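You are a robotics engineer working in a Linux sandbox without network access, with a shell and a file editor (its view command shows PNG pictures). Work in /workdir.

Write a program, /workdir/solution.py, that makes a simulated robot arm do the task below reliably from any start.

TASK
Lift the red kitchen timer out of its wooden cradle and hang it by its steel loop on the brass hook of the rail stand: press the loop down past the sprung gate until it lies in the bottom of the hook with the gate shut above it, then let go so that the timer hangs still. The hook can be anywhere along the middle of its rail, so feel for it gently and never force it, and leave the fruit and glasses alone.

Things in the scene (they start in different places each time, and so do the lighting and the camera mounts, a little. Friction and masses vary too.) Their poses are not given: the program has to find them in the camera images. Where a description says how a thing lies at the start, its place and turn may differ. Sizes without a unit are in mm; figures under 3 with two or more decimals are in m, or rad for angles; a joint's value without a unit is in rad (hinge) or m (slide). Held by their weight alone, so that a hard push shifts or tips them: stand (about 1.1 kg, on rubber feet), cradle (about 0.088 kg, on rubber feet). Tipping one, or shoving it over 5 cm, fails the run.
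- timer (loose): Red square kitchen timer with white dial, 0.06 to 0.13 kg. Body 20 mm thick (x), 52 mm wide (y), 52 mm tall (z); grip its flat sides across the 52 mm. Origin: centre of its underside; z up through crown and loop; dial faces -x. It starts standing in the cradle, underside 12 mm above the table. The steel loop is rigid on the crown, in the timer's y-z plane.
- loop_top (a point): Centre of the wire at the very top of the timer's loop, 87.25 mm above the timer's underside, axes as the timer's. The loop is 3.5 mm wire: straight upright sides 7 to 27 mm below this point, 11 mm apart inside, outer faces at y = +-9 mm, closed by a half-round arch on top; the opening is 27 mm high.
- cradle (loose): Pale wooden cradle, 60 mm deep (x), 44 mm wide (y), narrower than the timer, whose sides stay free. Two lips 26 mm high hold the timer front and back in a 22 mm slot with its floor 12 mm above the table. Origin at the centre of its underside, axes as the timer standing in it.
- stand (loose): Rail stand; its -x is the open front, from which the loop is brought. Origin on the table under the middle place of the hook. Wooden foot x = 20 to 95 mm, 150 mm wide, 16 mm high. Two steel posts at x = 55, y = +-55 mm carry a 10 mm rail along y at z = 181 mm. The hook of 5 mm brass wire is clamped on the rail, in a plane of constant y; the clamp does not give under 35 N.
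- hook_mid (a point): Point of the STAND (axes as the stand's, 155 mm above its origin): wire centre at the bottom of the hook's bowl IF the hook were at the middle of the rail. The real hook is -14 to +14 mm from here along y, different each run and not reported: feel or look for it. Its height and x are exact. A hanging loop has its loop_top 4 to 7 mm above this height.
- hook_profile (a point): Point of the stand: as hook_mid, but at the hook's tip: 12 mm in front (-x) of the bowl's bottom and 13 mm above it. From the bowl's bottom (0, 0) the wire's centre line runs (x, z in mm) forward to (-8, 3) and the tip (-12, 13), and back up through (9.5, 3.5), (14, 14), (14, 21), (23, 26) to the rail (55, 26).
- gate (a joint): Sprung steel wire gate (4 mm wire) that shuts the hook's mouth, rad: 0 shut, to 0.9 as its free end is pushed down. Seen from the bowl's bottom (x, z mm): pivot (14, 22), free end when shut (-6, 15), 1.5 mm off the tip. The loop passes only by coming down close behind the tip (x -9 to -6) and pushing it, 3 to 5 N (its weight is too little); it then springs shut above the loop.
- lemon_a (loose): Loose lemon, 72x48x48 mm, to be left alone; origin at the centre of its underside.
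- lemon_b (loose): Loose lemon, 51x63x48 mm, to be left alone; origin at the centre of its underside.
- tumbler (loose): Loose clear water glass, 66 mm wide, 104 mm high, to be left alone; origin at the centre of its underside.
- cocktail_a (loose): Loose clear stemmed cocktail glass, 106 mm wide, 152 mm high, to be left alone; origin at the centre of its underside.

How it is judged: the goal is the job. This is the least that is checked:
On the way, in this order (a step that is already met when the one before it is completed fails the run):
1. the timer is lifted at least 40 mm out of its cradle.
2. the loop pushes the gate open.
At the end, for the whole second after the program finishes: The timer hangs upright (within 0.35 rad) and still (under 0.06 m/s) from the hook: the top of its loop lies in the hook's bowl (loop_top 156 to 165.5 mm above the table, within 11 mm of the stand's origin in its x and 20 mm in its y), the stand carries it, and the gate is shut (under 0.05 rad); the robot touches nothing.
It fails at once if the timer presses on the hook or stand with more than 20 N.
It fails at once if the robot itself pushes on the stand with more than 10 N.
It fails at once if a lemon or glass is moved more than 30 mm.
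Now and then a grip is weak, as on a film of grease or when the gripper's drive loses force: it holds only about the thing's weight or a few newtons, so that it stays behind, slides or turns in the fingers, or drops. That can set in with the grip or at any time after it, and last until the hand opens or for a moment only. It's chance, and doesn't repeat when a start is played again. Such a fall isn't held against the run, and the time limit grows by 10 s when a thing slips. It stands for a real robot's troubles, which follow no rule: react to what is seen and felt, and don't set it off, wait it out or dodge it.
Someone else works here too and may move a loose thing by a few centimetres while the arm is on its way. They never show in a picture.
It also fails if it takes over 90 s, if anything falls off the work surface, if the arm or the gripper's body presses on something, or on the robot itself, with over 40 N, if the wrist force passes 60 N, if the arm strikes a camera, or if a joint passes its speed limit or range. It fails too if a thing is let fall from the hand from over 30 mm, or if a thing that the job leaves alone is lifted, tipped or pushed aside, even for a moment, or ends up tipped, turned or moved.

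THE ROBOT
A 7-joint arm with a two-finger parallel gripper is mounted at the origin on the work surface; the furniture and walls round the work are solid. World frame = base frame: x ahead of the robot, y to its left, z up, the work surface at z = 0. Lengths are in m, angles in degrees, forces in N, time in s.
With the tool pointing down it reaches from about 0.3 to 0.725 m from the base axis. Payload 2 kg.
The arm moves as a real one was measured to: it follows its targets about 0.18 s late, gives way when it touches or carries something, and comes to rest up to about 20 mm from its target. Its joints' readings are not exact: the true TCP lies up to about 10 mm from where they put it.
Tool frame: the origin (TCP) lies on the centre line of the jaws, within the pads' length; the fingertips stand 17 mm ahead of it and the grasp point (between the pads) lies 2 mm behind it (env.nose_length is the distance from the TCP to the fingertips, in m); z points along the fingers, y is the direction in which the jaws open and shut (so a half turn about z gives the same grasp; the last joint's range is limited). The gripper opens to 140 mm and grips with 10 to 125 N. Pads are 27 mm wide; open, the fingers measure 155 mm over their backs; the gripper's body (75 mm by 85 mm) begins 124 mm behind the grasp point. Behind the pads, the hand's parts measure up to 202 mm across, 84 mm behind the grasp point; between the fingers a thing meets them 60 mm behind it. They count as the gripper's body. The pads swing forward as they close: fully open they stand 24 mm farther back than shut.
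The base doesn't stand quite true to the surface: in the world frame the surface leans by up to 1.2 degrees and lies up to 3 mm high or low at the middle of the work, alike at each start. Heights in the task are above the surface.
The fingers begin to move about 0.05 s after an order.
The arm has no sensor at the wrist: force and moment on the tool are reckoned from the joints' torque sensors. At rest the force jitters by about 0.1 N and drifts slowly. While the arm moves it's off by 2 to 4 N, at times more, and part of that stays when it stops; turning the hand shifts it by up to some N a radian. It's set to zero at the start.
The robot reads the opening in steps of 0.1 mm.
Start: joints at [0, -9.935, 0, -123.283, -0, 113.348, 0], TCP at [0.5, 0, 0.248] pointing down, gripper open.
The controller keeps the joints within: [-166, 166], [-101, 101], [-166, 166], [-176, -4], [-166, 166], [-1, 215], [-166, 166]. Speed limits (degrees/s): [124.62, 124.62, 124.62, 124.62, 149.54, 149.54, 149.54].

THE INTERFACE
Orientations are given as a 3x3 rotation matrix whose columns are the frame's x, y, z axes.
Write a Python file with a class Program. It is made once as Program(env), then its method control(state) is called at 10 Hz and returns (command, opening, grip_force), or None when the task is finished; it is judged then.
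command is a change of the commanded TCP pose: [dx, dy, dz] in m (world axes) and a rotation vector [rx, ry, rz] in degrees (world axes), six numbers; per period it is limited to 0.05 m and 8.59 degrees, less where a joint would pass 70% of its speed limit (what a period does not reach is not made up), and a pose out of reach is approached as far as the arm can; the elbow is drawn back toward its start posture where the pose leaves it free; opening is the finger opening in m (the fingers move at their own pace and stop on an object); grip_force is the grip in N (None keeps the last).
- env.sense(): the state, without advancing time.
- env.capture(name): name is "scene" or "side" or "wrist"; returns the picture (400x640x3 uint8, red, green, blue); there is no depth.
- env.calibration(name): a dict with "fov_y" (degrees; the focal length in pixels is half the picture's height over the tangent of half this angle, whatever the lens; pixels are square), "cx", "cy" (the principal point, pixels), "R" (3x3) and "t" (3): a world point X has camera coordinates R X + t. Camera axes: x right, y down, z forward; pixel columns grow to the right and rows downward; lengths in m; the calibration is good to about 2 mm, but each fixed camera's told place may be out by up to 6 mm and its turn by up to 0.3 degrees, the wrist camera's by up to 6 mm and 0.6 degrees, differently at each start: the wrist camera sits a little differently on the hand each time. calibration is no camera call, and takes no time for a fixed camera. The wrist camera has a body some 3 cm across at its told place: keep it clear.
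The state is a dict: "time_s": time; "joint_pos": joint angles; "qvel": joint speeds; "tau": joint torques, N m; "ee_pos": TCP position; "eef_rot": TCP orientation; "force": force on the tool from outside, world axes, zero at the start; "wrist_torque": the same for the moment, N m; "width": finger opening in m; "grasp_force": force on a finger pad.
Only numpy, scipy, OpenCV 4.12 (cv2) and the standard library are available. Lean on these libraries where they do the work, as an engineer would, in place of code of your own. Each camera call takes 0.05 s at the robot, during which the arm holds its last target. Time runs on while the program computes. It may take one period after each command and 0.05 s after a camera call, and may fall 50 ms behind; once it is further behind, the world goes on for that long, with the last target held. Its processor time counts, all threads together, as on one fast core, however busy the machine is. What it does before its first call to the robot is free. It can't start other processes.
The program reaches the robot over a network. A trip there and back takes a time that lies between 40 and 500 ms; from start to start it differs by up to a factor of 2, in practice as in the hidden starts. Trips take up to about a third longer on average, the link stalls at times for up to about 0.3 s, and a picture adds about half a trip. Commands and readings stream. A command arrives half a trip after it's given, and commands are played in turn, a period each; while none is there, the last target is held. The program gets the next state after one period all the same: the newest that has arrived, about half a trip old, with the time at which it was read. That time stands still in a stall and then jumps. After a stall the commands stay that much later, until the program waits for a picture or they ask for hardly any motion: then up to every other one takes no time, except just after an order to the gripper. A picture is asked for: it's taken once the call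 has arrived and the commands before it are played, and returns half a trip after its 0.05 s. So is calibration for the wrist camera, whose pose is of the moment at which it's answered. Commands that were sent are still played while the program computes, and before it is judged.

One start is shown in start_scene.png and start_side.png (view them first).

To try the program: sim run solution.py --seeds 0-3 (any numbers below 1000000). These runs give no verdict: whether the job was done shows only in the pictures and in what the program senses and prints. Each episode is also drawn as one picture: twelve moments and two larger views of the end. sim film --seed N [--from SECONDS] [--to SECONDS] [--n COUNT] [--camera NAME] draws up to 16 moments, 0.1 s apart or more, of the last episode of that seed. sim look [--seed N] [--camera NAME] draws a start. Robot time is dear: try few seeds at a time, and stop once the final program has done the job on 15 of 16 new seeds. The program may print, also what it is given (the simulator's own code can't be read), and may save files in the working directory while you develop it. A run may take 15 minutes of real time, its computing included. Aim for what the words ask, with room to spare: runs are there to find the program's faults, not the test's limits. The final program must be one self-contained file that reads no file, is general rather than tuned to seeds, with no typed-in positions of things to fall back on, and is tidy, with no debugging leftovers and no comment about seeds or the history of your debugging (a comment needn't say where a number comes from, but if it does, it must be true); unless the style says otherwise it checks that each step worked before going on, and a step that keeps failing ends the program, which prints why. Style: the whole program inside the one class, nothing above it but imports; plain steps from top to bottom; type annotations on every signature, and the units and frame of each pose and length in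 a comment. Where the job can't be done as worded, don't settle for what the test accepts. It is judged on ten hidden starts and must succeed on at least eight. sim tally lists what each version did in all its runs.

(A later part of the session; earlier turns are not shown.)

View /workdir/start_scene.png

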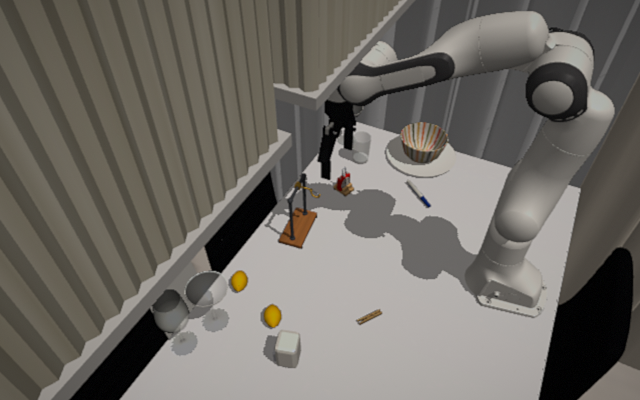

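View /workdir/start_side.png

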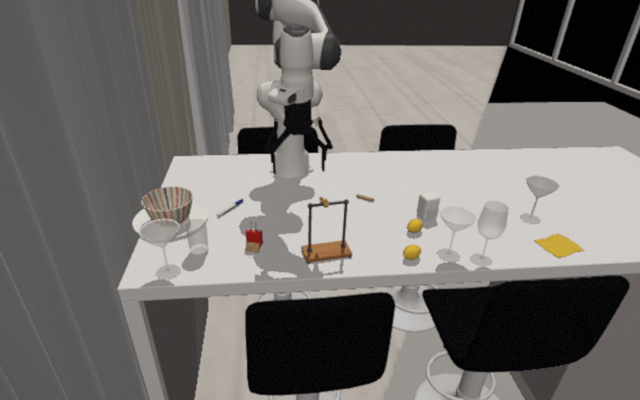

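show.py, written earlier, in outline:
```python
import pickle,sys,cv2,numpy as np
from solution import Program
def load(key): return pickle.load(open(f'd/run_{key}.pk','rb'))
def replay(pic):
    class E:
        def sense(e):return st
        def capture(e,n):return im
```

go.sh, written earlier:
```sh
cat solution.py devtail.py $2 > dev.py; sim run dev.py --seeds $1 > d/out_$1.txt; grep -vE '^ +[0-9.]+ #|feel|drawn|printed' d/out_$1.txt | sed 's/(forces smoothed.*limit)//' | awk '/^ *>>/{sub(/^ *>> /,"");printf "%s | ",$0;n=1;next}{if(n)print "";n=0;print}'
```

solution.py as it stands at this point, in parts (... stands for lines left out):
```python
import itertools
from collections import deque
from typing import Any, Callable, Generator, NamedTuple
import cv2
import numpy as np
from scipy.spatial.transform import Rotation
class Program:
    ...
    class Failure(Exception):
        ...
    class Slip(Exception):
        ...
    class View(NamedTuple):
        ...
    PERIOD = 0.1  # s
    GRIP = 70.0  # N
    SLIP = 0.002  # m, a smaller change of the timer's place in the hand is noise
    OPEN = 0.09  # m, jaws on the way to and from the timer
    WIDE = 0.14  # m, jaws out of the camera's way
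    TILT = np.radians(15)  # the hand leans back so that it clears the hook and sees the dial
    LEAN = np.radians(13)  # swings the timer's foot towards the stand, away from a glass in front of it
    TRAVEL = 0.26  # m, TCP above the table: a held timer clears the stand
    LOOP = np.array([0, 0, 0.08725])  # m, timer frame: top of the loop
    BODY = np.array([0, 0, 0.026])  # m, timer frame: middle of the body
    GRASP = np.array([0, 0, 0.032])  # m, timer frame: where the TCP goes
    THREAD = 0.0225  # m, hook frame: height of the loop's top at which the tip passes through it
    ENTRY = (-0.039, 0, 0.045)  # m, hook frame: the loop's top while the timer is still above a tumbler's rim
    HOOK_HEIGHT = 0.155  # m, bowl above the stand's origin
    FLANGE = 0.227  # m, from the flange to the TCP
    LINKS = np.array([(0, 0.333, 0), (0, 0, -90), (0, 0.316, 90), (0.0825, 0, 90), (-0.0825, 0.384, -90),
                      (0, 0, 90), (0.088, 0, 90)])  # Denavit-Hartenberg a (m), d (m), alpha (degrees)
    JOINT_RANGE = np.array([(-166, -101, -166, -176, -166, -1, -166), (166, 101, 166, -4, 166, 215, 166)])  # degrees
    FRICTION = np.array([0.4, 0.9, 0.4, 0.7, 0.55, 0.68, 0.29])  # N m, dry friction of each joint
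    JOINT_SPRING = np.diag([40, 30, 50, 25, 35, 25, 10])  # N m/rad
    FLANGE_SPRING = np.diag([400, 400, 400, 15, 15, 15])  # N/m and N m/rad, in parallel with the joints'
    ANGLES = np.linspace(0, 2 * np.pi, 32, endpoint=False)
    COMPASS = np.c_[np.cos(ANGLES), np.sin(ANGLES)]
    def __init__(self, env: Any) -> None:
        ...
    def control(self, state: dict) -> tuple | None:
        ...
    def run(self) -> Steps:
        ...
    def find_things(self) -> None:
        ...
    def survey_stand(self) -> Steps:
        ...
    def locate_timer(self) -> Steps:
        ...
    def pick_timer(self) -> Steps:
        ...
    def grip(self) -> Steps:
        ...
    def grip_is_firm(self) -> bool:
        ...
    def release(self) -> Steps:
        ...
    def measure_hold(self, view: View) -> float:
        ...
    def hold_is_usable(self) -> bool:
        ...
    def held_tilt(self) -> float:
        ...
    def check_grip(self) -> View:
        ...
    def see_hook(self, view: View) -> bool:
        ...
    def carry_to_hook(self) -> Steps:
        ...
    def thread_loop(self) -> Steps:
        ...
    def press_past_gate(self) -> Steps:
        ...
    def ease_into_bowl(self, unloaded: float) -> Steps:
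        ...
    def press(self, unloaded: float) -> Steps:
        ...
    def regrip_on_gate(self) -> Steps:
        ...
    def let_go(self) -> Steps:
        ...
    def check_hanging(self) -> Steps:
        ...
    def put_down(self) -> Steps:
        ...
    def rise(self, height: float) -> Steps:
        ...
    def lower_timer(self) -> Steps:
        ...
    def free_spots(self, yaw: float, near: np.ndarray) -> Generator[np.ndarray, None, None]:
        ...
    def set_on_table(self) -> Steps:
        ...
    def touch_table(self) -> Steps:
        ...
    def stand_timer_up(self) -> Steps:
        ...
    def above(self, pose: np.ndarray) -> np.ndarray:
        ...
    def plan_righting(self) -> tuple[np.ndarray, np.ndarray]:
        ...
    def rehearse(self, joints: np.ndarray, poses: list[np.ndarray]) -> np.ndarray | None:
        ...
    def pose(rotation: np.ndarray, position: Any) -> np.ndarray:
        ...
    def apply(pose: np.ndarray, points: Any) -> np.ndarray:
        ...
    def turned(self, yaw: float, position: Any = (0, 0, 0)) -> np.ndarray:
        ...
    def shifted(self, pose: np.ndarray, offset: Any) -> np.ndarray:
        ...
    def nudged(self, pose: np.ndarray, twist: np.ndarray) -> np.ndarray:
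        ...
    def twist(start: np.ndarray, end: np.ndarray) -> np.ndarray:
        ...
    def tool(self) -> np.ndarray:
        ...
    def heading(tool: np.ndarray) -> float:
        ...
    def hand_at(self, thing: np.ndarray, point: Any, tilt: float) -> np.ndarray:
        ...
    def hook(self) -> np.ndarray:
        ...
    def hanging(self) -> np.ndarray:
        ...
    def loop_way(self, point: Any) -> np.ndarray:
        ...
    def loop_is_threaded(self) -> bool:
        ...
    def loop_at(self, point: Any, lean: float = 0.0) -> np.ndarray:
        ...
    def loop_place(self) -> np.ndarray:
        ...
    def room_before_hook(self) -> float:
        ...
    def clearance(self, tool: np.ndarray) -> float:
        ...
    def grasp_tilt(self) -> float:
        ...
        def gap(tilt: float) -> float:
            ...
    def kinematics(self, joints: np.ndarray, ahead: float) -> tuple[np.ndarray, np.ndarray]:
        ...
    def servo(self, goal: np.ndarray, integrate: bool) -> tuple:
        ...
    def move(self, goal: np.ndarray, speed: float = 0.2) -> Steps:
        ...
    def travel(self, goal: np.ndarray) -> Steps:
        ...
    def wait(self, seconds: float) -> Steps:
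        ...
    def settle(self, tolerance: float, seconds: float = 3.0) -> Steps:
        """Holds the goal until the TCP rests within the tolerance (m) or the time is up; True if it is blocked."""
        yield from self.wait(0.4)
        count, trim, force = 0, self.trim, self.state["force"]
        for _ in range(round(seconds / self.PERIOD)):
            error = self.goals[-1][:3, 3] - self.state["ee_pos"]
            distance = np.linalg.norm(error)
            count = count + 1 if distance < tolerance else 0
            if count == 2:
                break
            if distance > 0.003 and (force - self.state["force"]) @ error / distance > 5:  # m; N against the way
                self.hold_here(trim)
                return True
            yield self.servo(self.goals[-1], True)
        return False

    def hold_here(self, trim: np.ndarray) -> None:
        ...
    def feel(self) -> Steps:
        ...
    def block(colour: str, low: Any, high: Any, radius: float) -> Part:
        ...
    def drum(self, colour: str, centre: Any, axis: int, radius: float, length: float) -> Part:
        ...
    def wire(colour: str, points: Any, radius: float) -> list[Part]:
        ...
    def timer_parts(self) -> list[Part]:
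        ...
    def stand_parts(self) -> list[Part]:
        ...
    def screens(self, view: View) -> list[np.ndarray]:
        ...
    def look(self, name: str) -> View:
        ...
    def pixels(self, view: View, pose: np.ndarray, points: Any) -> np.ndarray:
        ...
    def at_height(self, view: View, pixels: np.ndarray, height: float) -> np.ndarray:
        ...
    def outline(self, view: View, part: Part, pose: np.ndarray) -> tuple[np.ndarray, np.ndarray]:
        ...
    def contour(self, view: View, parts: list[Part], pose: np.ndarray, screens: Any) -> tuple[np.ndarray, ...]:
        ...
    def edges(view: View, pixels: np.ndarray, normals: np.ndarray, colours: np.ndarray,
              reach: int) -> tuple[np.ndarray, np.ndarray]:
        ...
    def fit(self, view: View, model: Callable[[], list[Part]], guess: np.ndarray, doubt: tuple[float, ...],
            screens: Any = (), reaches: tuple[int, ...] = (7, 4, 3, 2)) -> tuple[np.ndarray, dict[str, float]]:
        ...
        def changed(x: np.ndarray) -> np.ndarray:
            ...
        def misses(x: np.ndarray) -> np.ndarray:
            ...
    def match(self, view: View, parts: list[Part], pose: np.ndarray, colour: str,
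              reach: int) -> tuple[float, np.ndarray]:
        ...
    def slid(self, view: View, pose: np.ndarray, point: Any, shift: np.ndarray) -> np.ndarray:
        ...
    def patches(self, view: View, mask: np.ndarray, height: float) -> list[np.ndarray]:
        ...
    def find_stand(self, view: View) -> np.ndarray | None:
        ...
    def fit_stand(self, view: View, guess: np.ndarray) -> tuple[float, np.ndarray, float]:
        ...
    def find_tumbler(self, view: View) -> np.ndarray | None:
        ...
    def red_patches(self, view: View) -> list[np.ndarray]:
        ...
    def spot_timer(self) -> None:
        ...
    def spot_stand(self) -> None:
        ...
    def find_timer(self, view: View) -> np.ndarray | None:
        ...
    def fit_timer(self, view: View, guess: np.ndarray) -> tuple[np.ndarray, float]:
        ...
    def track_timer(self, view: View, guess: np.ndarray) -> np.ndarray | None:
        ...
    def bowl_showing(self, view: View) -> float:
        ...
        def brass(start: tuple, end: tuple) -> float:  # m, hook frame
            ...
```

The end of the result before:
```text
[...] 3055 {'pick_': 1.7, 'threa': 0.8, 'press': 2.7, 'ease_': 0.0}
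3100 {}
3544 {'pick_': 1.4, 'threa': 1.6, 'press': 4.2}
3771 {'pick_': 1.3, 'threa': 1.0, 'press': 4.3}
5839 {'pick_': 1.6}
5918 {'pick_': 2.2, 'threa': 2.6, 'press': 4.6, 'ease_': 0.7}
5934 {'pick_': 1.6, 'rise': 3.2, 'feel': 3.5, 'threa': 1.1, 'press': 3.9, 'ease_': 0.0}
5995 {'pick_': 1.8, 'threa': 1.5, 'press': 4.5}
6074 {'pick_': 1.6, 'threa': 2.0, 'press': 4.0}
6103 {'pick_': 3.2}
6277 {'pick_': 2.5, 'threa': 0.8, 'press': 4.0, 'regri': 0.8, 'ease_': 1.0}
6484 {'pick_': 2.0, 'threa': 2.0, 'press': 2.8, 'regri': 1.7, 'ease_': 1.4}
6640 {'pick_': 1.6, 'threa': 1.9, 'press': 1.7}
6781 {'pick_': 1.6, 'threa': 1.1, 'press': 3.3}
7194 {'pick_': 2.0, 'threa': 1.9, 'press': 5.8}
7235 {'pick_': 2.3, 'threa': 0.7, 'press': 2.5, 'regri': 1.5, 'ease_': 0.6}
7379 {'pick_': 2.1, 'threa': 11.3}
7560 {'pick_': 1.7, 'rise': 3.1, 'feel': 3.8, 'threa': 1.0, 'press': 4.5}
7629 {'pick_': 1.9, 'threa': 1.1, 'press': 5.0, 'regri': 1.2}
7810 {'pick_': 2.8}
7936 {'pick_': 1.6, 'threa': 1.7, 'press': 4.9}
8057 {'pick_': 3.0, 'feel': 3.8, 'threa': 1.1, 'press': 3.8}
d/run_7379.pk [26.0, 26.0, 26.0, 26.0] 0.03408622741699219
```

```bash
cd /workdir && sed -i 's|@ error / distance > 5:|@ error / distance > 4:|' solution.py && cat > inj_t.py <<'E'

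_P2 = Program
class Program(_P2):
    def room_before_hook(s):
        r = super().room_before_hook(); print('ROOM', r, None if s.tumbler is None else s.apply(np.linalg.inv(s.hook()), s.tumbler) * 1e3); return r
E
sh go.sh 109 inj_t.py; sh go.sh 353 inj_t.py; sh go.sh 340 inj_t.py; python3 show.py 7379 log 19 36 2 | cut -c1-140
```

```text
seed 109: ran (39.82 s, 0.57 s of it while the program computed)
  peaks : {'wrist_N': 5.97, 'joint_speed': 0.48}
    KEY 7379
0.6 survey_stand | 
    ROOM 0.026020567356578313 [-56.  -49.8 -51. ]
3.9 locate_timer | 7.5 pick_timer | 12.2 grip | 15.8 rise | 16.3 carry_to_hook | 21.1 thread_loop | 28.1 press_past_gate | 28.4 press | 32.5 ease_into_bowl | 
    << 33.9 ease_into_bowl True
33.9 let_go | 34.7 rise | 36.9 check_hanging | 
      FINAL gate 0.43 loop [ 0.8 -0.2  3. ] tilt 0.7
    The timer hangs on the hook.
1 run
seed 353: ran (5.95 s, 0.48 s of it while the program computed)
  peaks : {'wrist_N': 1.39, 'joint_speed': 0.36}
    KEY 6232
0.5 survey_stand | 
    ROOM 0.005000000000000032 [-38.   -3.4 -51. ]
    Stopped: the tumbler stands where the timer has to hang
1 run
seed 340: ran (37.36 s, 0.77 s of it while the program computed)
  peaks : {'wrist_N': 6.76, 'joint_speed': 0.44}; upsets: ['stand was moved 23 mm at 1.5 s']
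    KEY 9988
0.5 survey_stand | 
    ROOM 0.037167870288422125 [-70.  -39.3 -51. ]
3.7 locate_timer | 6.2 pick_timer | 10.2 grip | 14.1 rise | 14.6 carry_to_hook | 18.2 thread_loop | 24.0 press_past_gate | 24.4 press | 30.0 ease_into_bowl | 
    << 31.3 ease_into_bowl True
31.3 let_go | 32.2 rise | 34.4 check_hanging | 
      FINAL gate 0.36 loop [ 0.3 -0.1  3.6] tilt 0.2
    The timer hangs on the hook.
1 run
19.19 carry_ loop [-69.    5.1  88.9] err [ -0.2  -5.9 -32.8] lead [  4.9  -6.3 -31.1] F [ 0.8 -0.9 -3.6] w49.7 g70
19.38 carry_ loop [-70.4   4.9  53.3] err [ 2.3 -5.8  2.8] lead [ 8.3 -9.9  6.1] F [-1.5 -1.2 -3.1] w49.7 g70
19.59 carry_ loop [-69.6   3.7  47.8] err [ 1.9 -4.3  8.4] lead [ 5.8 -5.1 17.3] F [-2.6 -0.5 -2.6] w49.7 g70
19.79 carry_ loop [-68.7   2.6  49.6] err [ 1.  -3.   6.5] lead [ 4.  -3.1 16.4] F [-3.  -0.5 -3.3] w49.7 g70
19.99 carry_ loop [-68.    1.4  53. ] err [ 0.2 -1.3  3.1] lead [ 3.3  0.3 13.3] F [-2.1  0.8 -3.1] w49.7 g70
20.19 carry_ loop [-69.   -1.2  55.2] err [ 1.6 -0.7  0.8] lead [ 5.9 -3.2  7.8] F [-2.8  1.2 -2.6] w49.7 g70
20.63 carry_ loop [-68.7  -0.7  55.5] err [10.9 -1.9 -4.1] lead [18.3 -6.9  3.9] F [-3.3  0.9 -2.5] w49.7 g70
20.83 carry_ loop [-67.8  -0.4  56.5] err [22.1 -2.7 -9.7] lead [29.5 -7.7 -1.7] F [-2.7  2.5 -2.7] w49.7 g70
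21.03 carry_ loop [-62.5  -1.8  55.4] err [ 22.7  -1.1 -10.9] lead [30.  -6.2 -2.9] F [-4.2  0.4 -1.9] w49.7 g70
21.23 thread loop [-51.4  -1.1  51.4] err [13.3 -0.9 -9. ] lead [20.6 -6.  -1. ] F [-3.  -1.3 -0.2] w49.7 g70
21.43 thread loop [-42.5  -0.3  47. ] err [  8.4  -1.  -10. ] lead [15.7 -6.1 -2.1] F [-2.   0.2 -2.7] w49.7 g70
21.63 thread loop [-39.    1.3  44.1] err [  9.2  -2.8 -13.8] lead [16.5 -7.9 -5.8] F [-1.9 -0.7 -3.5] w49.7 g70
21.82 thread loop [-36.4   2.3  40.4] err [ 10.   -4.1 -15.7] lead [17.3 -9.3 -7.9] F [-2.3  0.2 -3.6] w49.7 g70
22.02 thread loop [-32.6   2.6  34.4] err [  7.7  -4.2 -12. ] lead [14.9 -9.5 -4.1] F [-1.6 -1.7 -3.5] w49.7 g70
22.23 thread loop [-28.2   3.4  28. ] err [ 3.4 -4.5 -5.6] lead [10.5 -9.7  2.2] F [-1.5 -2.5 -3.5] w49.7 g70
22.43 thread loop [-25.5   3.2  24. ] err [ 0.9 -3.8 -1.5] lead [ 7.3 -9.7  6.1] F [-1.2 -1.7 -3.1] w49.7 g70
22.63 thread loop [-25.    2.3  23.6] err [ 0.6 -2.8 -1.1] lead [ 7.3 -9.5  6.3] F [-1.1 -1.8 -2.5] w49.7 g70
22.83 thread loop [-25.1   1.6  24. ] err [ 0.8 -2.  -1.5] lead [ 8.7 -8.6  5.7] F [-0.9 -1.6 -2.1] w49.7 g70
23.03 thread loop [-25.2   1.   24.1] err [ 1.  -1.3 -1.6] lead [ 9.4 -8.3  5.2] F [-1.3 -1.5 -2.6] w49.7 g70
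23.23 thread loop [-24.7   1.1  23.8] err [ 0.5 -1.4 -1.3] lead [ 9.1 -9.2  5.1] F [-1.2 -1.7 -2.7] w49.7 g70
23.43 thread loop [-24.    1.3  23.4] err [-0.3 -1.5 -0.9] lead [  6.5 -10.    4.6] F [-1.6 -1.5 -2.3] w49.7 g70
23.63 thread loop [-24.3   0.5  23. ] err [-0.2 -0.7 -0.5] lead [ 5.7 -5.1  6.3] F [-1.4 -1.6 -2.6] w49.7 g70
24.07 thread loop [-24.4   0.1  23. ] err [ 2.2  0.5 -0. ] lead [ 9.9 -3.6  5.3] F [-1.7 -1.2 -1.9] w49.7 g70
24.27 thread loop [-24.1   0.9  23.1] err [ 4.4 -0.7 -0.2] lead [12.2 -4.5  5. ] F [-2.  -1.1 -2.3] w49.7 g70
24.48 thread loop [-22.4   1.2  23.4] err [ 5.9 -1.3 -0.8] lead [13.9 -4.9  4.6] F [-1.9 -1.5 -1.5] w49.7 g70
24.68 thread loop [-19.8   0.7  23.4] err [ 6.8 -1.  -0.9] lead [14.8 -4.6  4.4] F [-1.5 -2.  -2.3] w49.7 g70
24.88 thread loop [-16.5   0.2  23.3] err [ 6.6 -0.7 -0.9] lead [13.8 -5.   4.2] F [-1.5 -1.2 -1.5] w49.7 g70
25.07 thread loop [-12.9  -0.1  23.2] err [ 5.2 -0.1 -0.9] lead [12.3 -4.7  4.2] F [-1.4 -0.7 -1.1] w49.7 g70
25.27 thread loop [-9.6 -0.7 23. ] err [ 2.9  0.9 -0.7] lead [ 9.9 -4.   4.4] F [-0.9 -1.  -0.9] w49.7 g70
25.47 thread loop [-7.2 -1.4 22.9] err [-0.4  2.  -0.6] lead [ 5.9 -3.6  4.8] F [-1.  -0.5 -1.4] w49.7 g70
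25.68 thread loop [-5.9 -2.  22.7] err [-4.2  3.1 -0.6] lead [ 0.3 -0.4  8.5] F [-0.9 -0.3 -0.5] w49.7 g70
25.88 thread loop [-5.8 -1.6 22.6] err [-6.8  2.8 -0.7] lead [-1.8 -1.6  7.1] F [-1.1 -0.2 -1.4] w49.7 g70
26.07 thread loop [-5.9 -0.5 23.6] err [-7.8  1.6 -1.6] lead [-1.8 -4.4  3.6] F [-0.7 -0.9 -0.3] w49.7 g70
26.27 thread loop [-6.7  0.6 26. ] err [-6.   0.1 -3.7] lead [-0.5 -6.1  1.7] F [-0.6 -1.5 -0.1] w49.7 g70
26.48 thread loop [-6.3  0.1 25.8] err [-3.8  0.4 -3.3] lead [ 1.9 -5.4  2.2] F [-1.  -1.3 -0.4] w49.7 g70
26.68 thread loop [-4.8 -0.7 24.8] err [-3.1  1.2 -2.3] lead [ 2.6 -4.3  3.4] F [-2.  -0.8 -0.2] w49.7 g70
26.88 thread loop [-3.5 -1.2 24.2] err [-3.8  1.7 -1.7] lead [ 0.5 -2.9  5.3] F [-2.6 -0.2 -1. ] w49.7 g70
27.07 thread loop [-3.4 -0.7 23.9] err [-3.9  1.3 -1.3] lead [-1.  -3.   6.1] F [-2.5 -0.3 -0.8] w49.7 g70
27.27 thread loop [-3.8 -0.6 23.6] err [-3.4  1.2 -1.1] lead [-1.3 -2.9  6.2] F [-2.3 -0.1 -1.7] w49.7 g70
27.48 thread loop [-4.6 -0.7 23.3] err [-2.4  1.1 -0.8] lead [-0.8 -2.6  6.3] F [-1.9  0.1 -1. ] w49.7 g70
27.67 thread loop [-5.1 -0.7 23.2] err [-1.7  1.  -0.7] lead [-1.1 -2.2  6.1] F [-1.7 -0.1 -1.3] w49.7 g70
27.88 feel loop [-6.8 -0.5 22.5] err [-1.2  0.5 -0.6] lead [-1.7 -2.2  5.8] F [-1.1  0.7 -0.9] w49.7 g70
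28.32 feel loop [-7.  -0.6 22.3] err [-0.4  0.1 -0. ] lead [-0.1 -2.8  6.3] F [-0.5  0.9 -0.7] w49.7 g70
28.52 press loop [-7.  -0.6 22.3] err [-0.   0.4 -1.4] lead [ 2.4 -4.2  3.4] F [-0.6  0.8 -0.6] w49.7 g70
28.72 press loop [-7.  -0.5 22.3] err [-0.   0.3 -2.7] lead [ 3.1 -4.8  0.7] F [-0.5  0.5 -0.5] w49.7 g70
28.92 press loop [-6.7  0.5 22.2] err [-0.3 -0.5 -4. ] lead [ 3.6 -4.9 -0.8] F [-1.3  0.6  0.6] w49.7 g70
29.12 press loop [-6.8  0.9 21. ] err [-0.2 -1.  -4.2] lead [ 3.8 -5.7 -1.4] F [-1.   0.1  0.1] w49.7 g70
29.32 press loop [-7.4  0.2 19.1] err [ 0.6 -0.5 -3.7] lead [ 5.  -5.  -1.3] F [-2.  -0.3 -1.1] w49.7 g70
29.52 press loop [-7.1 -0.5 17.8] err [ 0.4  0.3 -3.8] lead [ 5.1 -4.  -1.7] F [-2.4 -0.   0.4] w49.7 g70
29.72 press loop [-6.9 -0.5 17.4] err [ 0.1  0.4 -4.9] lead [ 5.  -3.8 -3.3] F [-2.5 -0.5  0.7] w49.7 g70
29.92 press loop [-6.8 -0.5 16.7] err [-0.2  0.6 -5.6] lead [ 4.8 -3.8 -4.6] F [-1.4 -0.6  1.1] w49.7 g70
30.11 press loop [-6.6 -0.5 15.6] err [-0.4  0.7 -5.9] lead [ 4.5 -3.7 -5.6] F [-2.1 -0.5  1.1] w49.7 g70
30.32 press loop [-6.6 -0.5 13.9] err [ 0.1  0.7 -5.6] lead [ 5.7 -3.9 -5.8] F [-2.4 -0.7  0.9] w49.7 g70
30.43 press loop [-7.7 -0.6 12.1] err [ 1.7  0.5 -5.2] lead [ 9.9 -4.7 -4.9] F [-2.2 -1.2  2. ] w49.7 g70
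30.72 press loop [-6.3 -1.   8. ] err [ 0.9  1.2 -2.5] lead [ 8.  -2.9 -2.3] F [-0.6 -1.   1.2] w49.7 g70
30.92 press loop [-5.  -0.2  5.9] err [-0.1  0.6 -1.8] lead [ 4.7 -2.3 -1.6] F [-0.6 -0.6  0.9] w49.7 g70
31.12 press loop [-4.5 -0.2  5.5] err [-0.6  0.7 -2.8] lead [ 4.  -2.1 -2.6] F [-0.3 -0.3  1. ] w49.7 g70
31.32 press loop [-4.1 -0.5  5.1] err [-1.   1.  -3.1] lead [ 2.8 -1.5 -3.8] F [0.  0.  1.3] w49.7 g70
31.52 press loop [-3.5 -0.7  4.7] err [-1.6  1.2 -2.7] lead [ 0.6 -0.3 -4.3] F [ 0.4 -0.6  1.5] w49.7 g70
31.72 press loop [-3.3 -0.6  4.5] err [-0.  -0.1  0. ] lead [ 1.4 -4.2  6.1] F [ 0.  -1.1  1.5] w49.7 g70
31.91 press loop [-3.3 -0.6  4.4] err [-0.1 -0.1  0. ] lead [ 1.4 -4.1  6.2] F [-0.5 -1.3  1.7] w49.7 g70
32.11 ease_i loop [-3.4 -0.5  4.7] err [-0.1  0.1 -0.1] lead [ 1.7 -3.1  6. ] F [-1.  -1.2 -0.6] w49.7 g70
32.65 ease_i loop [-3.4 -0.5  4.7] err [2.  0.2 1.4] lead [ 4.8 -3.7  6.1] F [-1.1 -1.  -0.5] w49.7 g70
32.84 ease_i loop [-3.1 -0.4  5. ] err [2.1 0.2 1.4] lead [ 4.8 -3.7  6.2] F [-1.3 -0.9 -0.7] w49.7 g70
33.06 ease_i loop [-1.7 -0.   6.8] err [ 0.6 -0.1 -0.3] lead [ 4.  -4.2  4.5] F [-1.1 -0.  -1.6] w49.7 g70
33.26 ease_i loop [-0.8  0.2  7.8] err [-0.3 -0.2 -1.3] lead [ 3.5 -5.   2.9] F [-0.9 -0.3 -1.7] w49.7 g70
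33.46 feel loop [-0.9  0.1  7.6] err [-0.2 -0.1 -1.1] lead [ 3.6 -4.9  3.2] F [-0.9 -0.7 -1.8] w49.7 g70
33.66 let_go loop [0. 0. 0.] err [ 0.   0.3 -0.9] lead [ 3.5 -4.4  3.7] F [-0.6 -0.8 -1.8] w49.7 g70
34.10 let_go loop [0. 0. 0.] err [-0.1  0.  -0.8] lead [ 3.4 -4.7  3.8] F [-0.4 -0.7 -0.5] w55.7 g0
34.30 let_go loop [0. 0. 0.] err [-0.6  0.2 -1.3] lead [ 2.  -4.2  3. ] F [-0.2 -0.5 -0.1] w89.9 g0
34.50 let_go loop [0. 0. 0.] err [-0.6  0.3 -1.4] lead [ 1.9 -4.1  2.9] F [ 0.1 -0.7 -0. ] w90.0 g0
34.70 rise loop [0. 0. 0.] err [-0.6  0.3  7.1] lead [-0.7 -2.8 15.4] F [ 0.4 -0.9  0. ] w90.0 g0
34.90 rise loop [0. 0. 0.] err [-0.6  0.3 31.4] lead [-0.8 -3.  39.6] F [ 0.3 -0.9  0. ] w90.0 g0
35.10 rise loop [0. 0. 0.] err [-8.1  2.6 25.8] lead [-11.9   0.2  32.9] F [-1.1 -2.  -2.3] w90.0 g0
35.30 rise loop [0. 0. 0.] err [-25.    7.2   3.8] lead [-27.9   6.3  10.9] F [-1.1 -0.7  0.1] w90.0 g0
35.50 rise loop [0. 0. 0.] err [-37.5  11.2  -3.5] lead [-36.5   7.6   3.6] F [-0.4 -1.5  0.4] w90.0 g0
35.69 rise loop [0. 0. 0.] err [-38.9  12.1   0.4] lead [-37.9   8.5   7.5] F [-0.1  0.4 -1.3] w90.0 g0
35.90 rise loop [0. 0. 0.] err [-27.9   9.4   0.9] lead [-26.8   5.8   7.9] F [-1.1 -0.1  0.6] w90.0 g0
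```

```bash
cd /workdir && python3 - <<'E'
from show import *
O=[]
for k in ('7379','9988','6232'):
    log,pics,fits=load(k)
    for i in range(2,len(pics)):
        F=[x for x in fits if x[0]==i and x[1]=='stand']
        if not F or pics[i][0]!='wrist':continue
        P,v=replay(pics[i]);P.stand=F[-1][2];P.hook_y=F[-1][3];t=P.find_tumbler(v)
        print(k,i,pics[i][4],None if t is None else P.apply(np.linalg.inv(P.hook()),t)*1e3)
    T=[i for i,p in enumerate(pics) if p[4]=='thread_loop'] or [2]
    O.append(np.hstack([pics[i][1][::-1,::-1,::-1] for i in (3,T[0],-1)]))
cv2.imwrite('d/m.png',np.vstack(O))
E
```

View /workdir/d/m.png

```text
7379 2 survey_stand [-56.  -49.6 -51. ]
7379 3 survey_stand [-56.  -49.8 -51. ]
7379 10 carry_to_hook [-58.  -49.7 -51. ]
7379 11 thread_loop [-56.  -49.7 -51. ]
7379 12 thread_loop [-58.  -49.8 -51. ]
7379 13 press [-56.  -49.8 -51. ]
7379 14 feel [-56.  -49.8 -51. ]
7379 15 check_hanging [-56.  -47.5 -51. ]
7379 16 check_hanging [-56.  -47.4 -51. ]
9988 2 survey_stand [-70.  -41.5 -51. ]
9988 3 survey_stand [-70.  -39.3 -51. ]
9988 10 carry_to_hook [-70.  -37.4 -51. ]
9988 11 thread_loop [-70.  -39.3 -51. ]
9988 12 thread_loop [-72.  -37.5 -51. ]
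9988 13 press [-72.  -37.5 -51. ]
9988 14 feel [-72.  -37.5 -51. ]
9988 15 check_hanging [-70.  -39.3 -51. ]
9988 16 check_hanging [-70.  -39.2 -51. ]
6232 2 survey_stand [-42.   -1.1 -51. ]
6232 3 survey_stand [-38.   -3.4 -51. ]
```

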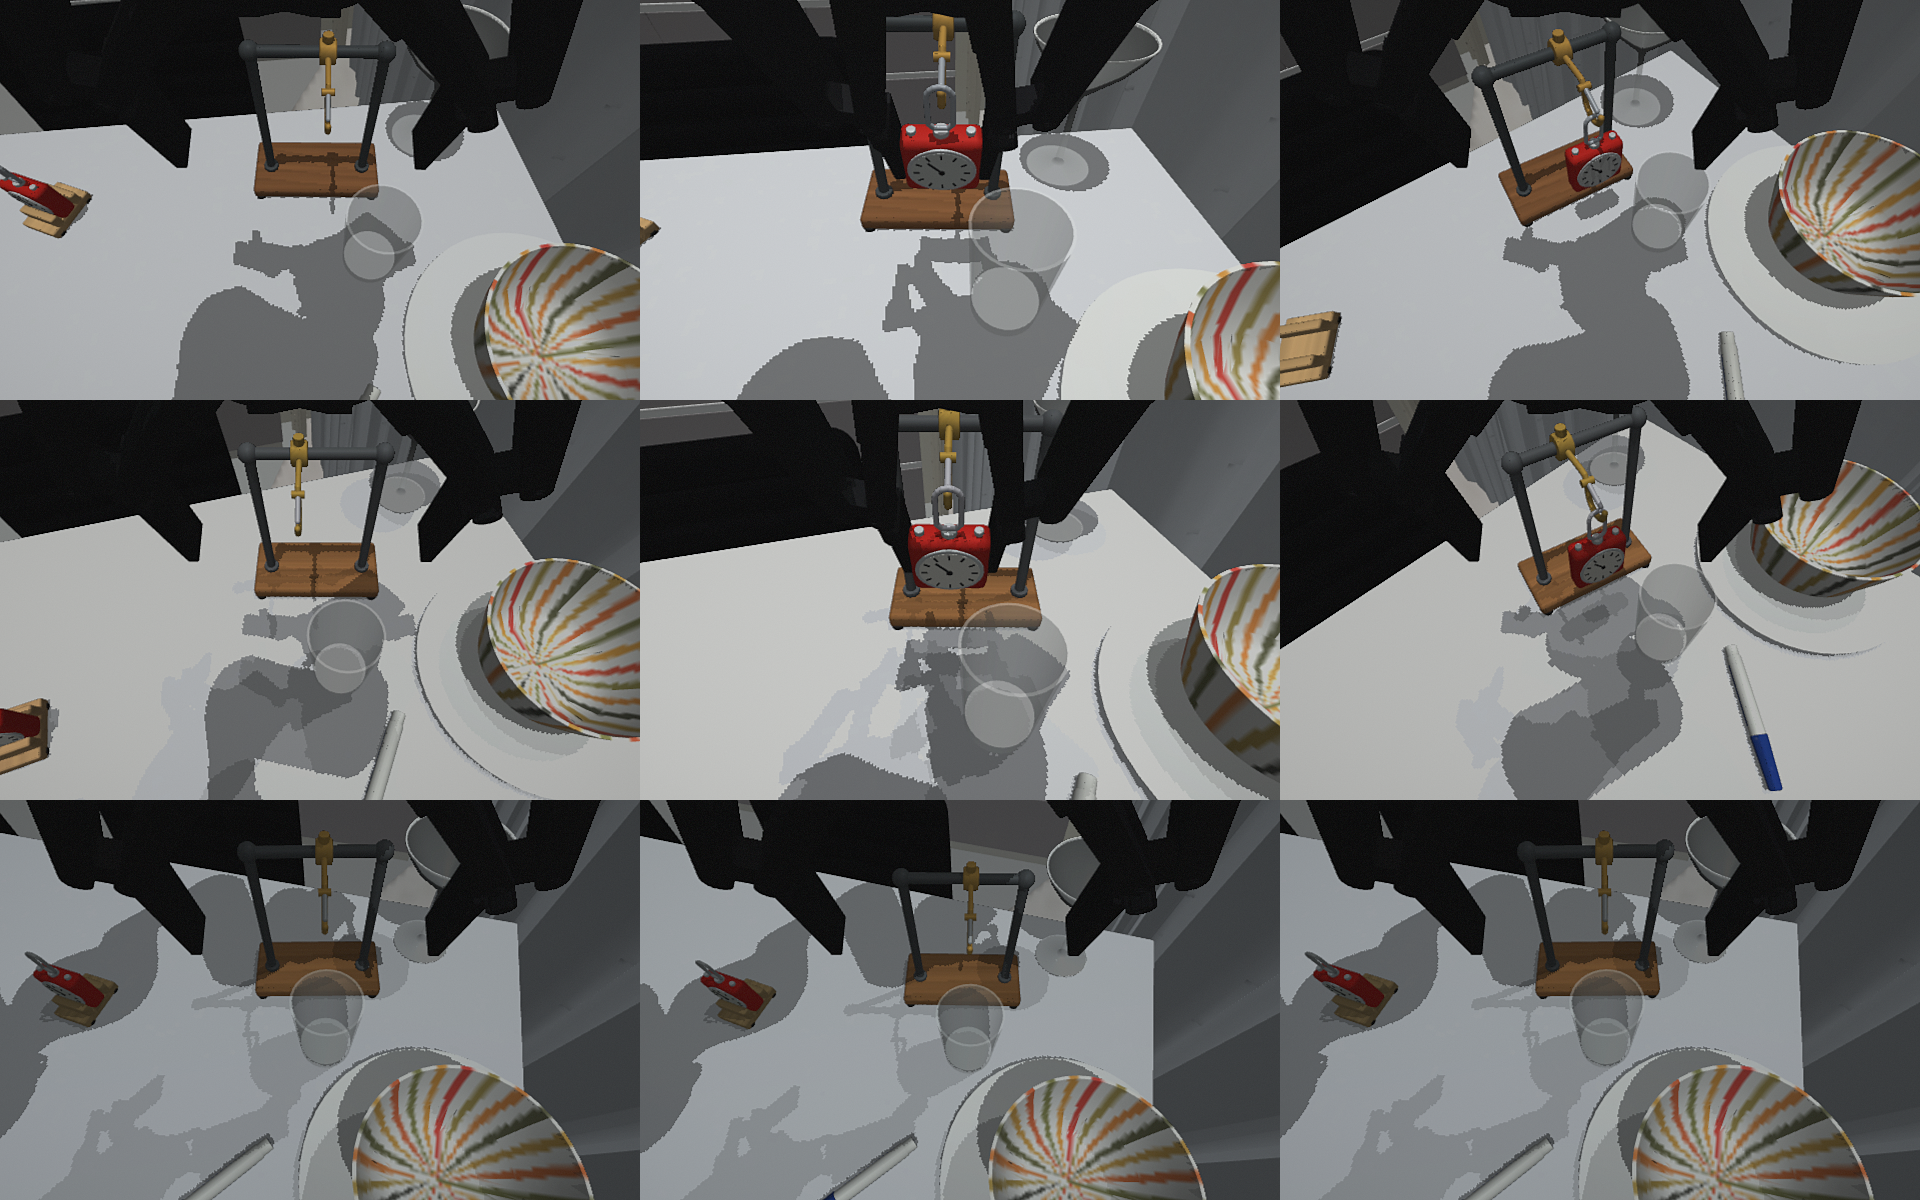

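```bash
cd /workdir && cat > inj_b.py <<'E'

_P2 = Program
class Program(_P2):
    def find_tumbler(s, v): return None
E
sh go.sh 109 inj_b.py; python3 - <<'E'
from show import *
log,pics,fits=load('7379')
for i in (3,len(pics)-1):
    F=[x for x in fits if x[0]==i and x[1]=='stand']
    P,v=replay(pics[i]);P.stand=F[-1][2];P.hook_y=F[-1][3];t=P.find_tumbler(v);print(P.apply(np.linalg.inv(P.hook()),t)*1e3)
E
```

```text
seed 109: ran (46.98 s, 0.5 s of it while the program computed)
  peaks : {'wrist_N': 7.55, 'joint_speed': 0.48}
    KEY 7379
0.6 survey_stand | 3.9 locate_timer | 7.4 pick_timer | 12.2 grip | 17.7 rise | 18.2 carry_to_hook | 22.9 thread_loop | 26.1 carry_to_hook | 34.9 press_past_gate | 35.2 press | 39.6 ease_into_bowl | 
    << 41.1 ease_into_bowl True
41.1 let_go | 41.9 rise | 44.1 check_hanging | 
      FINAL gate 0.41 loop [0.8 0.  3.2] tilt 0.6
    The timer hangs on the hook.
1 run
[-56.  -49.7 -51. ]
[-58.  -43.4 -51. ]
```

```bash
cd /workdir && sim run solution.py --seeds 112-115 | grep -vE 'printed|drawn' | sed 's/(forces smoothed.*limit)//'; sim run solution.py --seeds 116-119 | grep -vE 'printed|drawn'| sed 's/(forces smoothed.*limit)//'
```

```text
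seed 112: ran (33.27 s, 0.62 s of it while the program computed)
  peaks : {'wrist_N': 6.63, 'joint_speed': 0.42}
    The timer hangs on the hook.
seed 113: ran (37.15 s, 0.53 s of it while the program computed)
  peaks : {'wrist_N': 5.2, 'joint_speed': 0.44}
    The timer hangs on the hook.
seed 114: ran (42.9 s, 0.54 s of it while the program computed)
  peaks : {'wrist_N': 7.8, 'joint_speed': 0.4}
    The timer hangs on the hook.
seed 115: ran (34.9 s, 0.58 s of it while the program computed)
  peaks : {'wrist_N': 4.68, 'joint_speed': 0.46}
    The timer hangs on the hook.
4 run
seed 116: ran (38.47 s, 0.6 s of it while the program computed)
  peaks : {'wrist_N': 6.12, 'joint_speed': 0.49}
    The timer hangs on the hook.
seed 117: ran (33.49 s, 0.57 s of it while the program computed)
  peaks : {'wrist_N': 7.21, 'joint_speed': 0.54}; upsets: ['stand was moved 29 mm at 1.7 s']
    The timer hangs on the hook.
seed 118: ran (40.58 s, 0.55 s of it while the program computed)
  peaks : {'wrist_N': 3.72, 'joint_speed': 0.45}; upsets: ['stand was moved 15 mm at 1.7 s']
    The timer hangs on the hook.
seed 119: ran (36.98 s, 0.74 s of it while the program computed)
  peaks : {'wrist_N': 5.83, 'joint_speed': 0.44}; upsets: ['stand was moved 27 mm at 2.4 s']
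    The timer hangs on the hook.
4 run
```

```bash
cd /workdir && sim run solution.py --seeds 120-123 | grep -vE 'printed|drawn' | sed 's/(forces smoothed.*limit)//'; sim run solution.py --seeds 124-127 | grep -vE 'printed|drawn'| sed 's/(forces smoothed.*limit)//'; python3 - <<'E'
import cv2,glob,os,numpy as np
O=[]
for s in range(112,128):
    f=max(glob.glob(f'pics/film_*_{s}.png'),key=os.path.getmtime)
    o=cv2.resize(cv2.imread(f)[825:1125,150:450][::-1,::-1],None,fx=1.5,fy=1.5,interpolation=cv2.INTER_CUBIC);cv2.putText(o,str(s),(5,25),0,.8,(0,255,255),2);O.append(o)
cv2.imwrite('d/m.png',np.vstack([np.hstack(O[i:i+4]) for i in range(0,16,4)]))
E
```

View /workdir/d/m.png

```text
seed 120: ran (34.63 s, 0.55 s of it while the program computed)
  peaks : {'wrist_N': 3.76, 'joint_speed': 0.44}
    The timer hangs on the hook.
seed 121: ran (37.93 s, 0.48 s of it while the program computed)
  peaks : {'wrist_N': 3.23, 'joint_speed': 0.48}; upsets: ['stand was moved 15 mm at 1.6 s']
    The timer hangs on the hook.
seed 122: ran (39.21 s, 0.47 s of it while the program computed)
  peaks : {'wrist_N': 5.61, 'joint_speed': 0.47}; upsets: ['stand was moved 25 mm at 3.1 s']
    The timer hangs on the hook.
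seed 123: ran (33.45 s, 0.53 s of it while the program computed)
  peaks : {'wrist_N': 4.68, 'joint_speed': 0.42}; upsets: ['stand was moved 18 mm at 1.4 s']
    The timer hangs on the hook.
4 run
seed 124: ran (36.93 s, 0.53 s of it while the program computed)
  peaks : {'wrist_N': 4.96, 'joint_speed': 0.46}
    The timer hangs on the hook.
seed 125: ran (39.95 s, 0.5 s of it while the program computed)
  peaks : {'wrist_N': 4.88, 'joint_speed': 0.43}; upsets: ['stand was moved 32 mm at 2.0 s']
    The timer hangs on the hook.
seed 126: ran (37.25 s, 0.51 s of it while the program computed)
  peaks : {'wrist_N': 5.07, 'joint_speed': 0.46}; upsets: ['stand was moved 18 mm at 1.4 s']
    The timer hangs on the hook.
seed 127: ran (37.28 s, 0.47 s of it while the program computed)
  peaks : {'wrist_N': 4.01, 'joint_speed': 0.48}
    The timer hangs on the hook.
4 run
```

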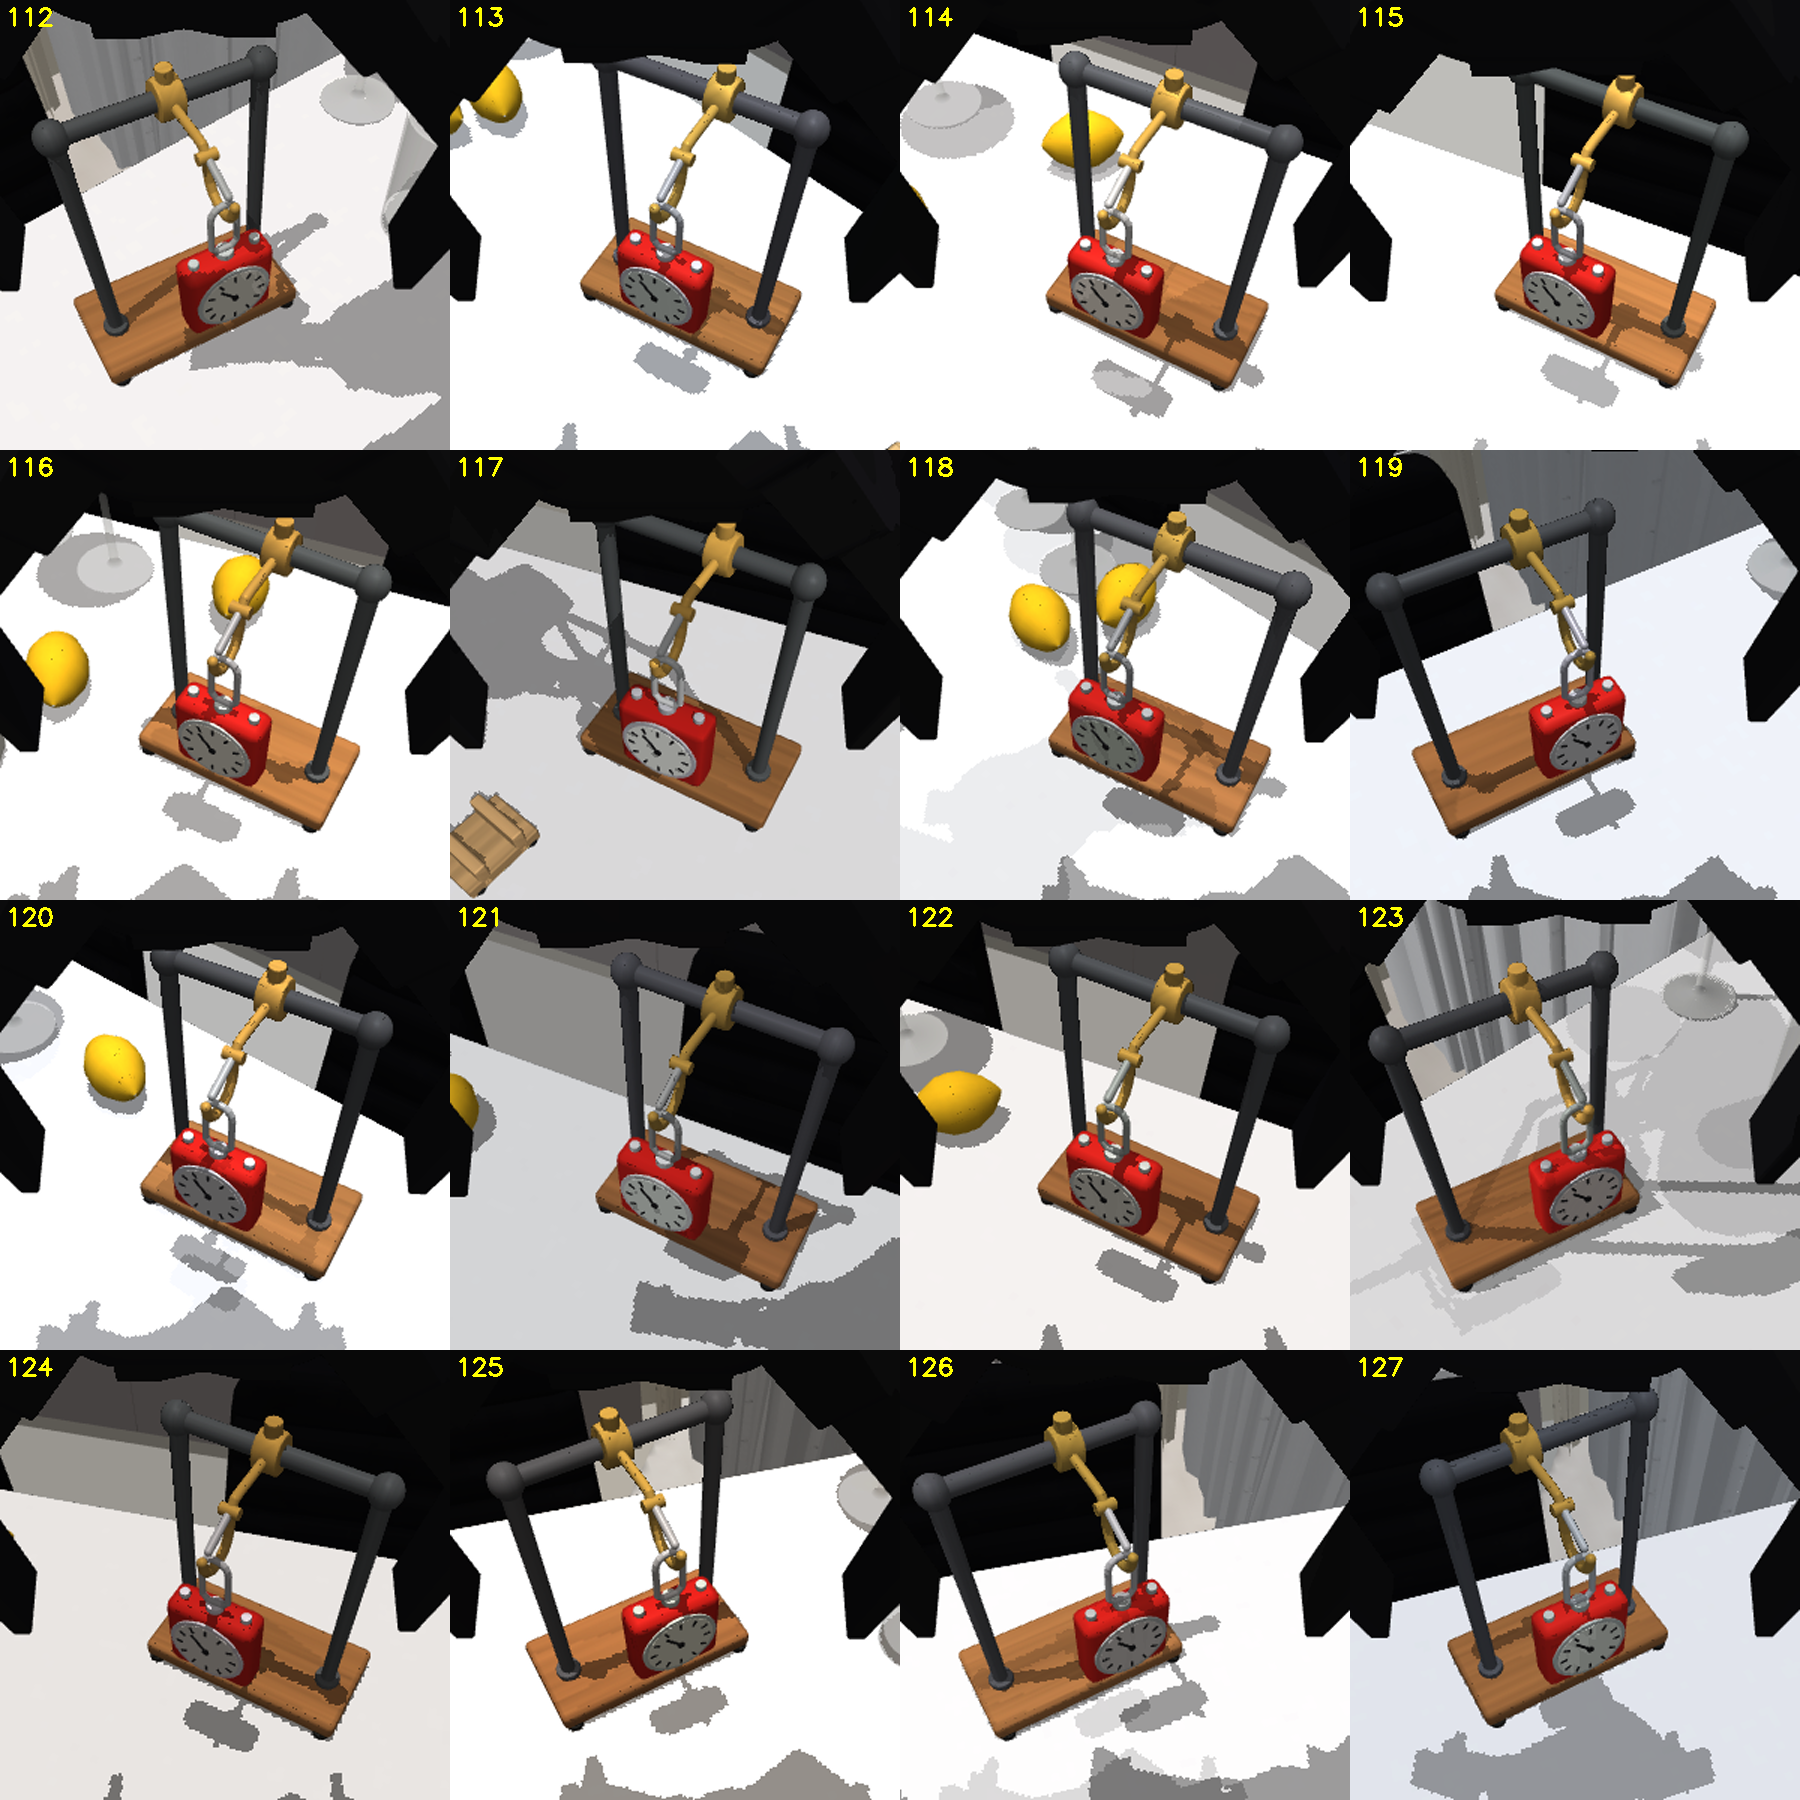

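```bash
cd /workdir && sim tally | tail -14 | cut -c1-220; head -9 solution.py; grep -nE 'seed|open\(|pickle|print\(' solution.py; wc -l solution.py
```

```text
versions 1-11: 28 runs
version 12, dev.py: 2 runs, on seeds 21-22; peak wrist force 14 N, highest fall 48 mm, largest shift of a thing to be left alone 1 mm
version 13, dev.py: 1 runs, on seeds 19; peak wrist force 6 N, highest fall 3 mm, largest shift of a thing to be left alone 1 mm
version 14, dev.py: 2 runs, on seeds 21-22; peak wrist force 6 N, highest fall 2 mm, largest shift of a thing to be left alone 1 mm
version 15, dev.py: 2 runs, on seeds 23-24; peak wrist force 7 N, highest fall 1 mm, largest shift of a thing to be left alone 1 mm
version 16, dev.py: 3 runs, on seeds 25-27; peak wrist force 8 N, highest fall 116 mm, largest shift of a thing to be left alone 2 mm
version 17, solution.py: 4 runs, on seeds 100-103; peak wrist force 6 N, highest fall 1 mm, largest shift of a thing to be left alone 2 mm
version 18, dev.py: 1 runs, on seeds 102; peak wrist force 0 N, highest fall 0 mm, largest shift of a thing to be left alone 1 mm
version 19, solution.py: 9 runs, on seeds 102,104-111; peak wrist force 20 N, highest fall 1 mm, largest shift of a thing to be left alone 9 mm
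version 20, dev.py: 1 runs, on seeds 109; peak wrist force 20 N, highest fall 0 mm, largest shift of a thing to be left alone 9 mm
version 21, dev.py: 3 runs, on seeds 109,340,353; peak wrist force 7 N, highest fall 1 mm, largest shift of a thing to be left alone 2 mm
version 22, dev.py: 1 runs, on seeds 109; peak wrist force 8 N, highest fall 1 mm, largest shift of a thing to be left alone 7 mm
version 23, solution.py as it stands: 16 runs, on seeds 112-127; peak wrist force 8 N, highest fall 1 mm, largest shift of a thing to be left alone 2 mm
import itertools
from collections import deque
from typing import Any, Callable, Generator, NamedTuple

import cv2
import numpy as np
from scipy.spatial.transform import Rotation


105:                    print("Taking the timer afresh:", slip)
111:            print("The timer hangs on the hook.")
113:            print("Stopped:", failure)
311:        print("The loop is down in the hook but still feels loaded; looking at it with the jaws open.")
1027 solution.py
```

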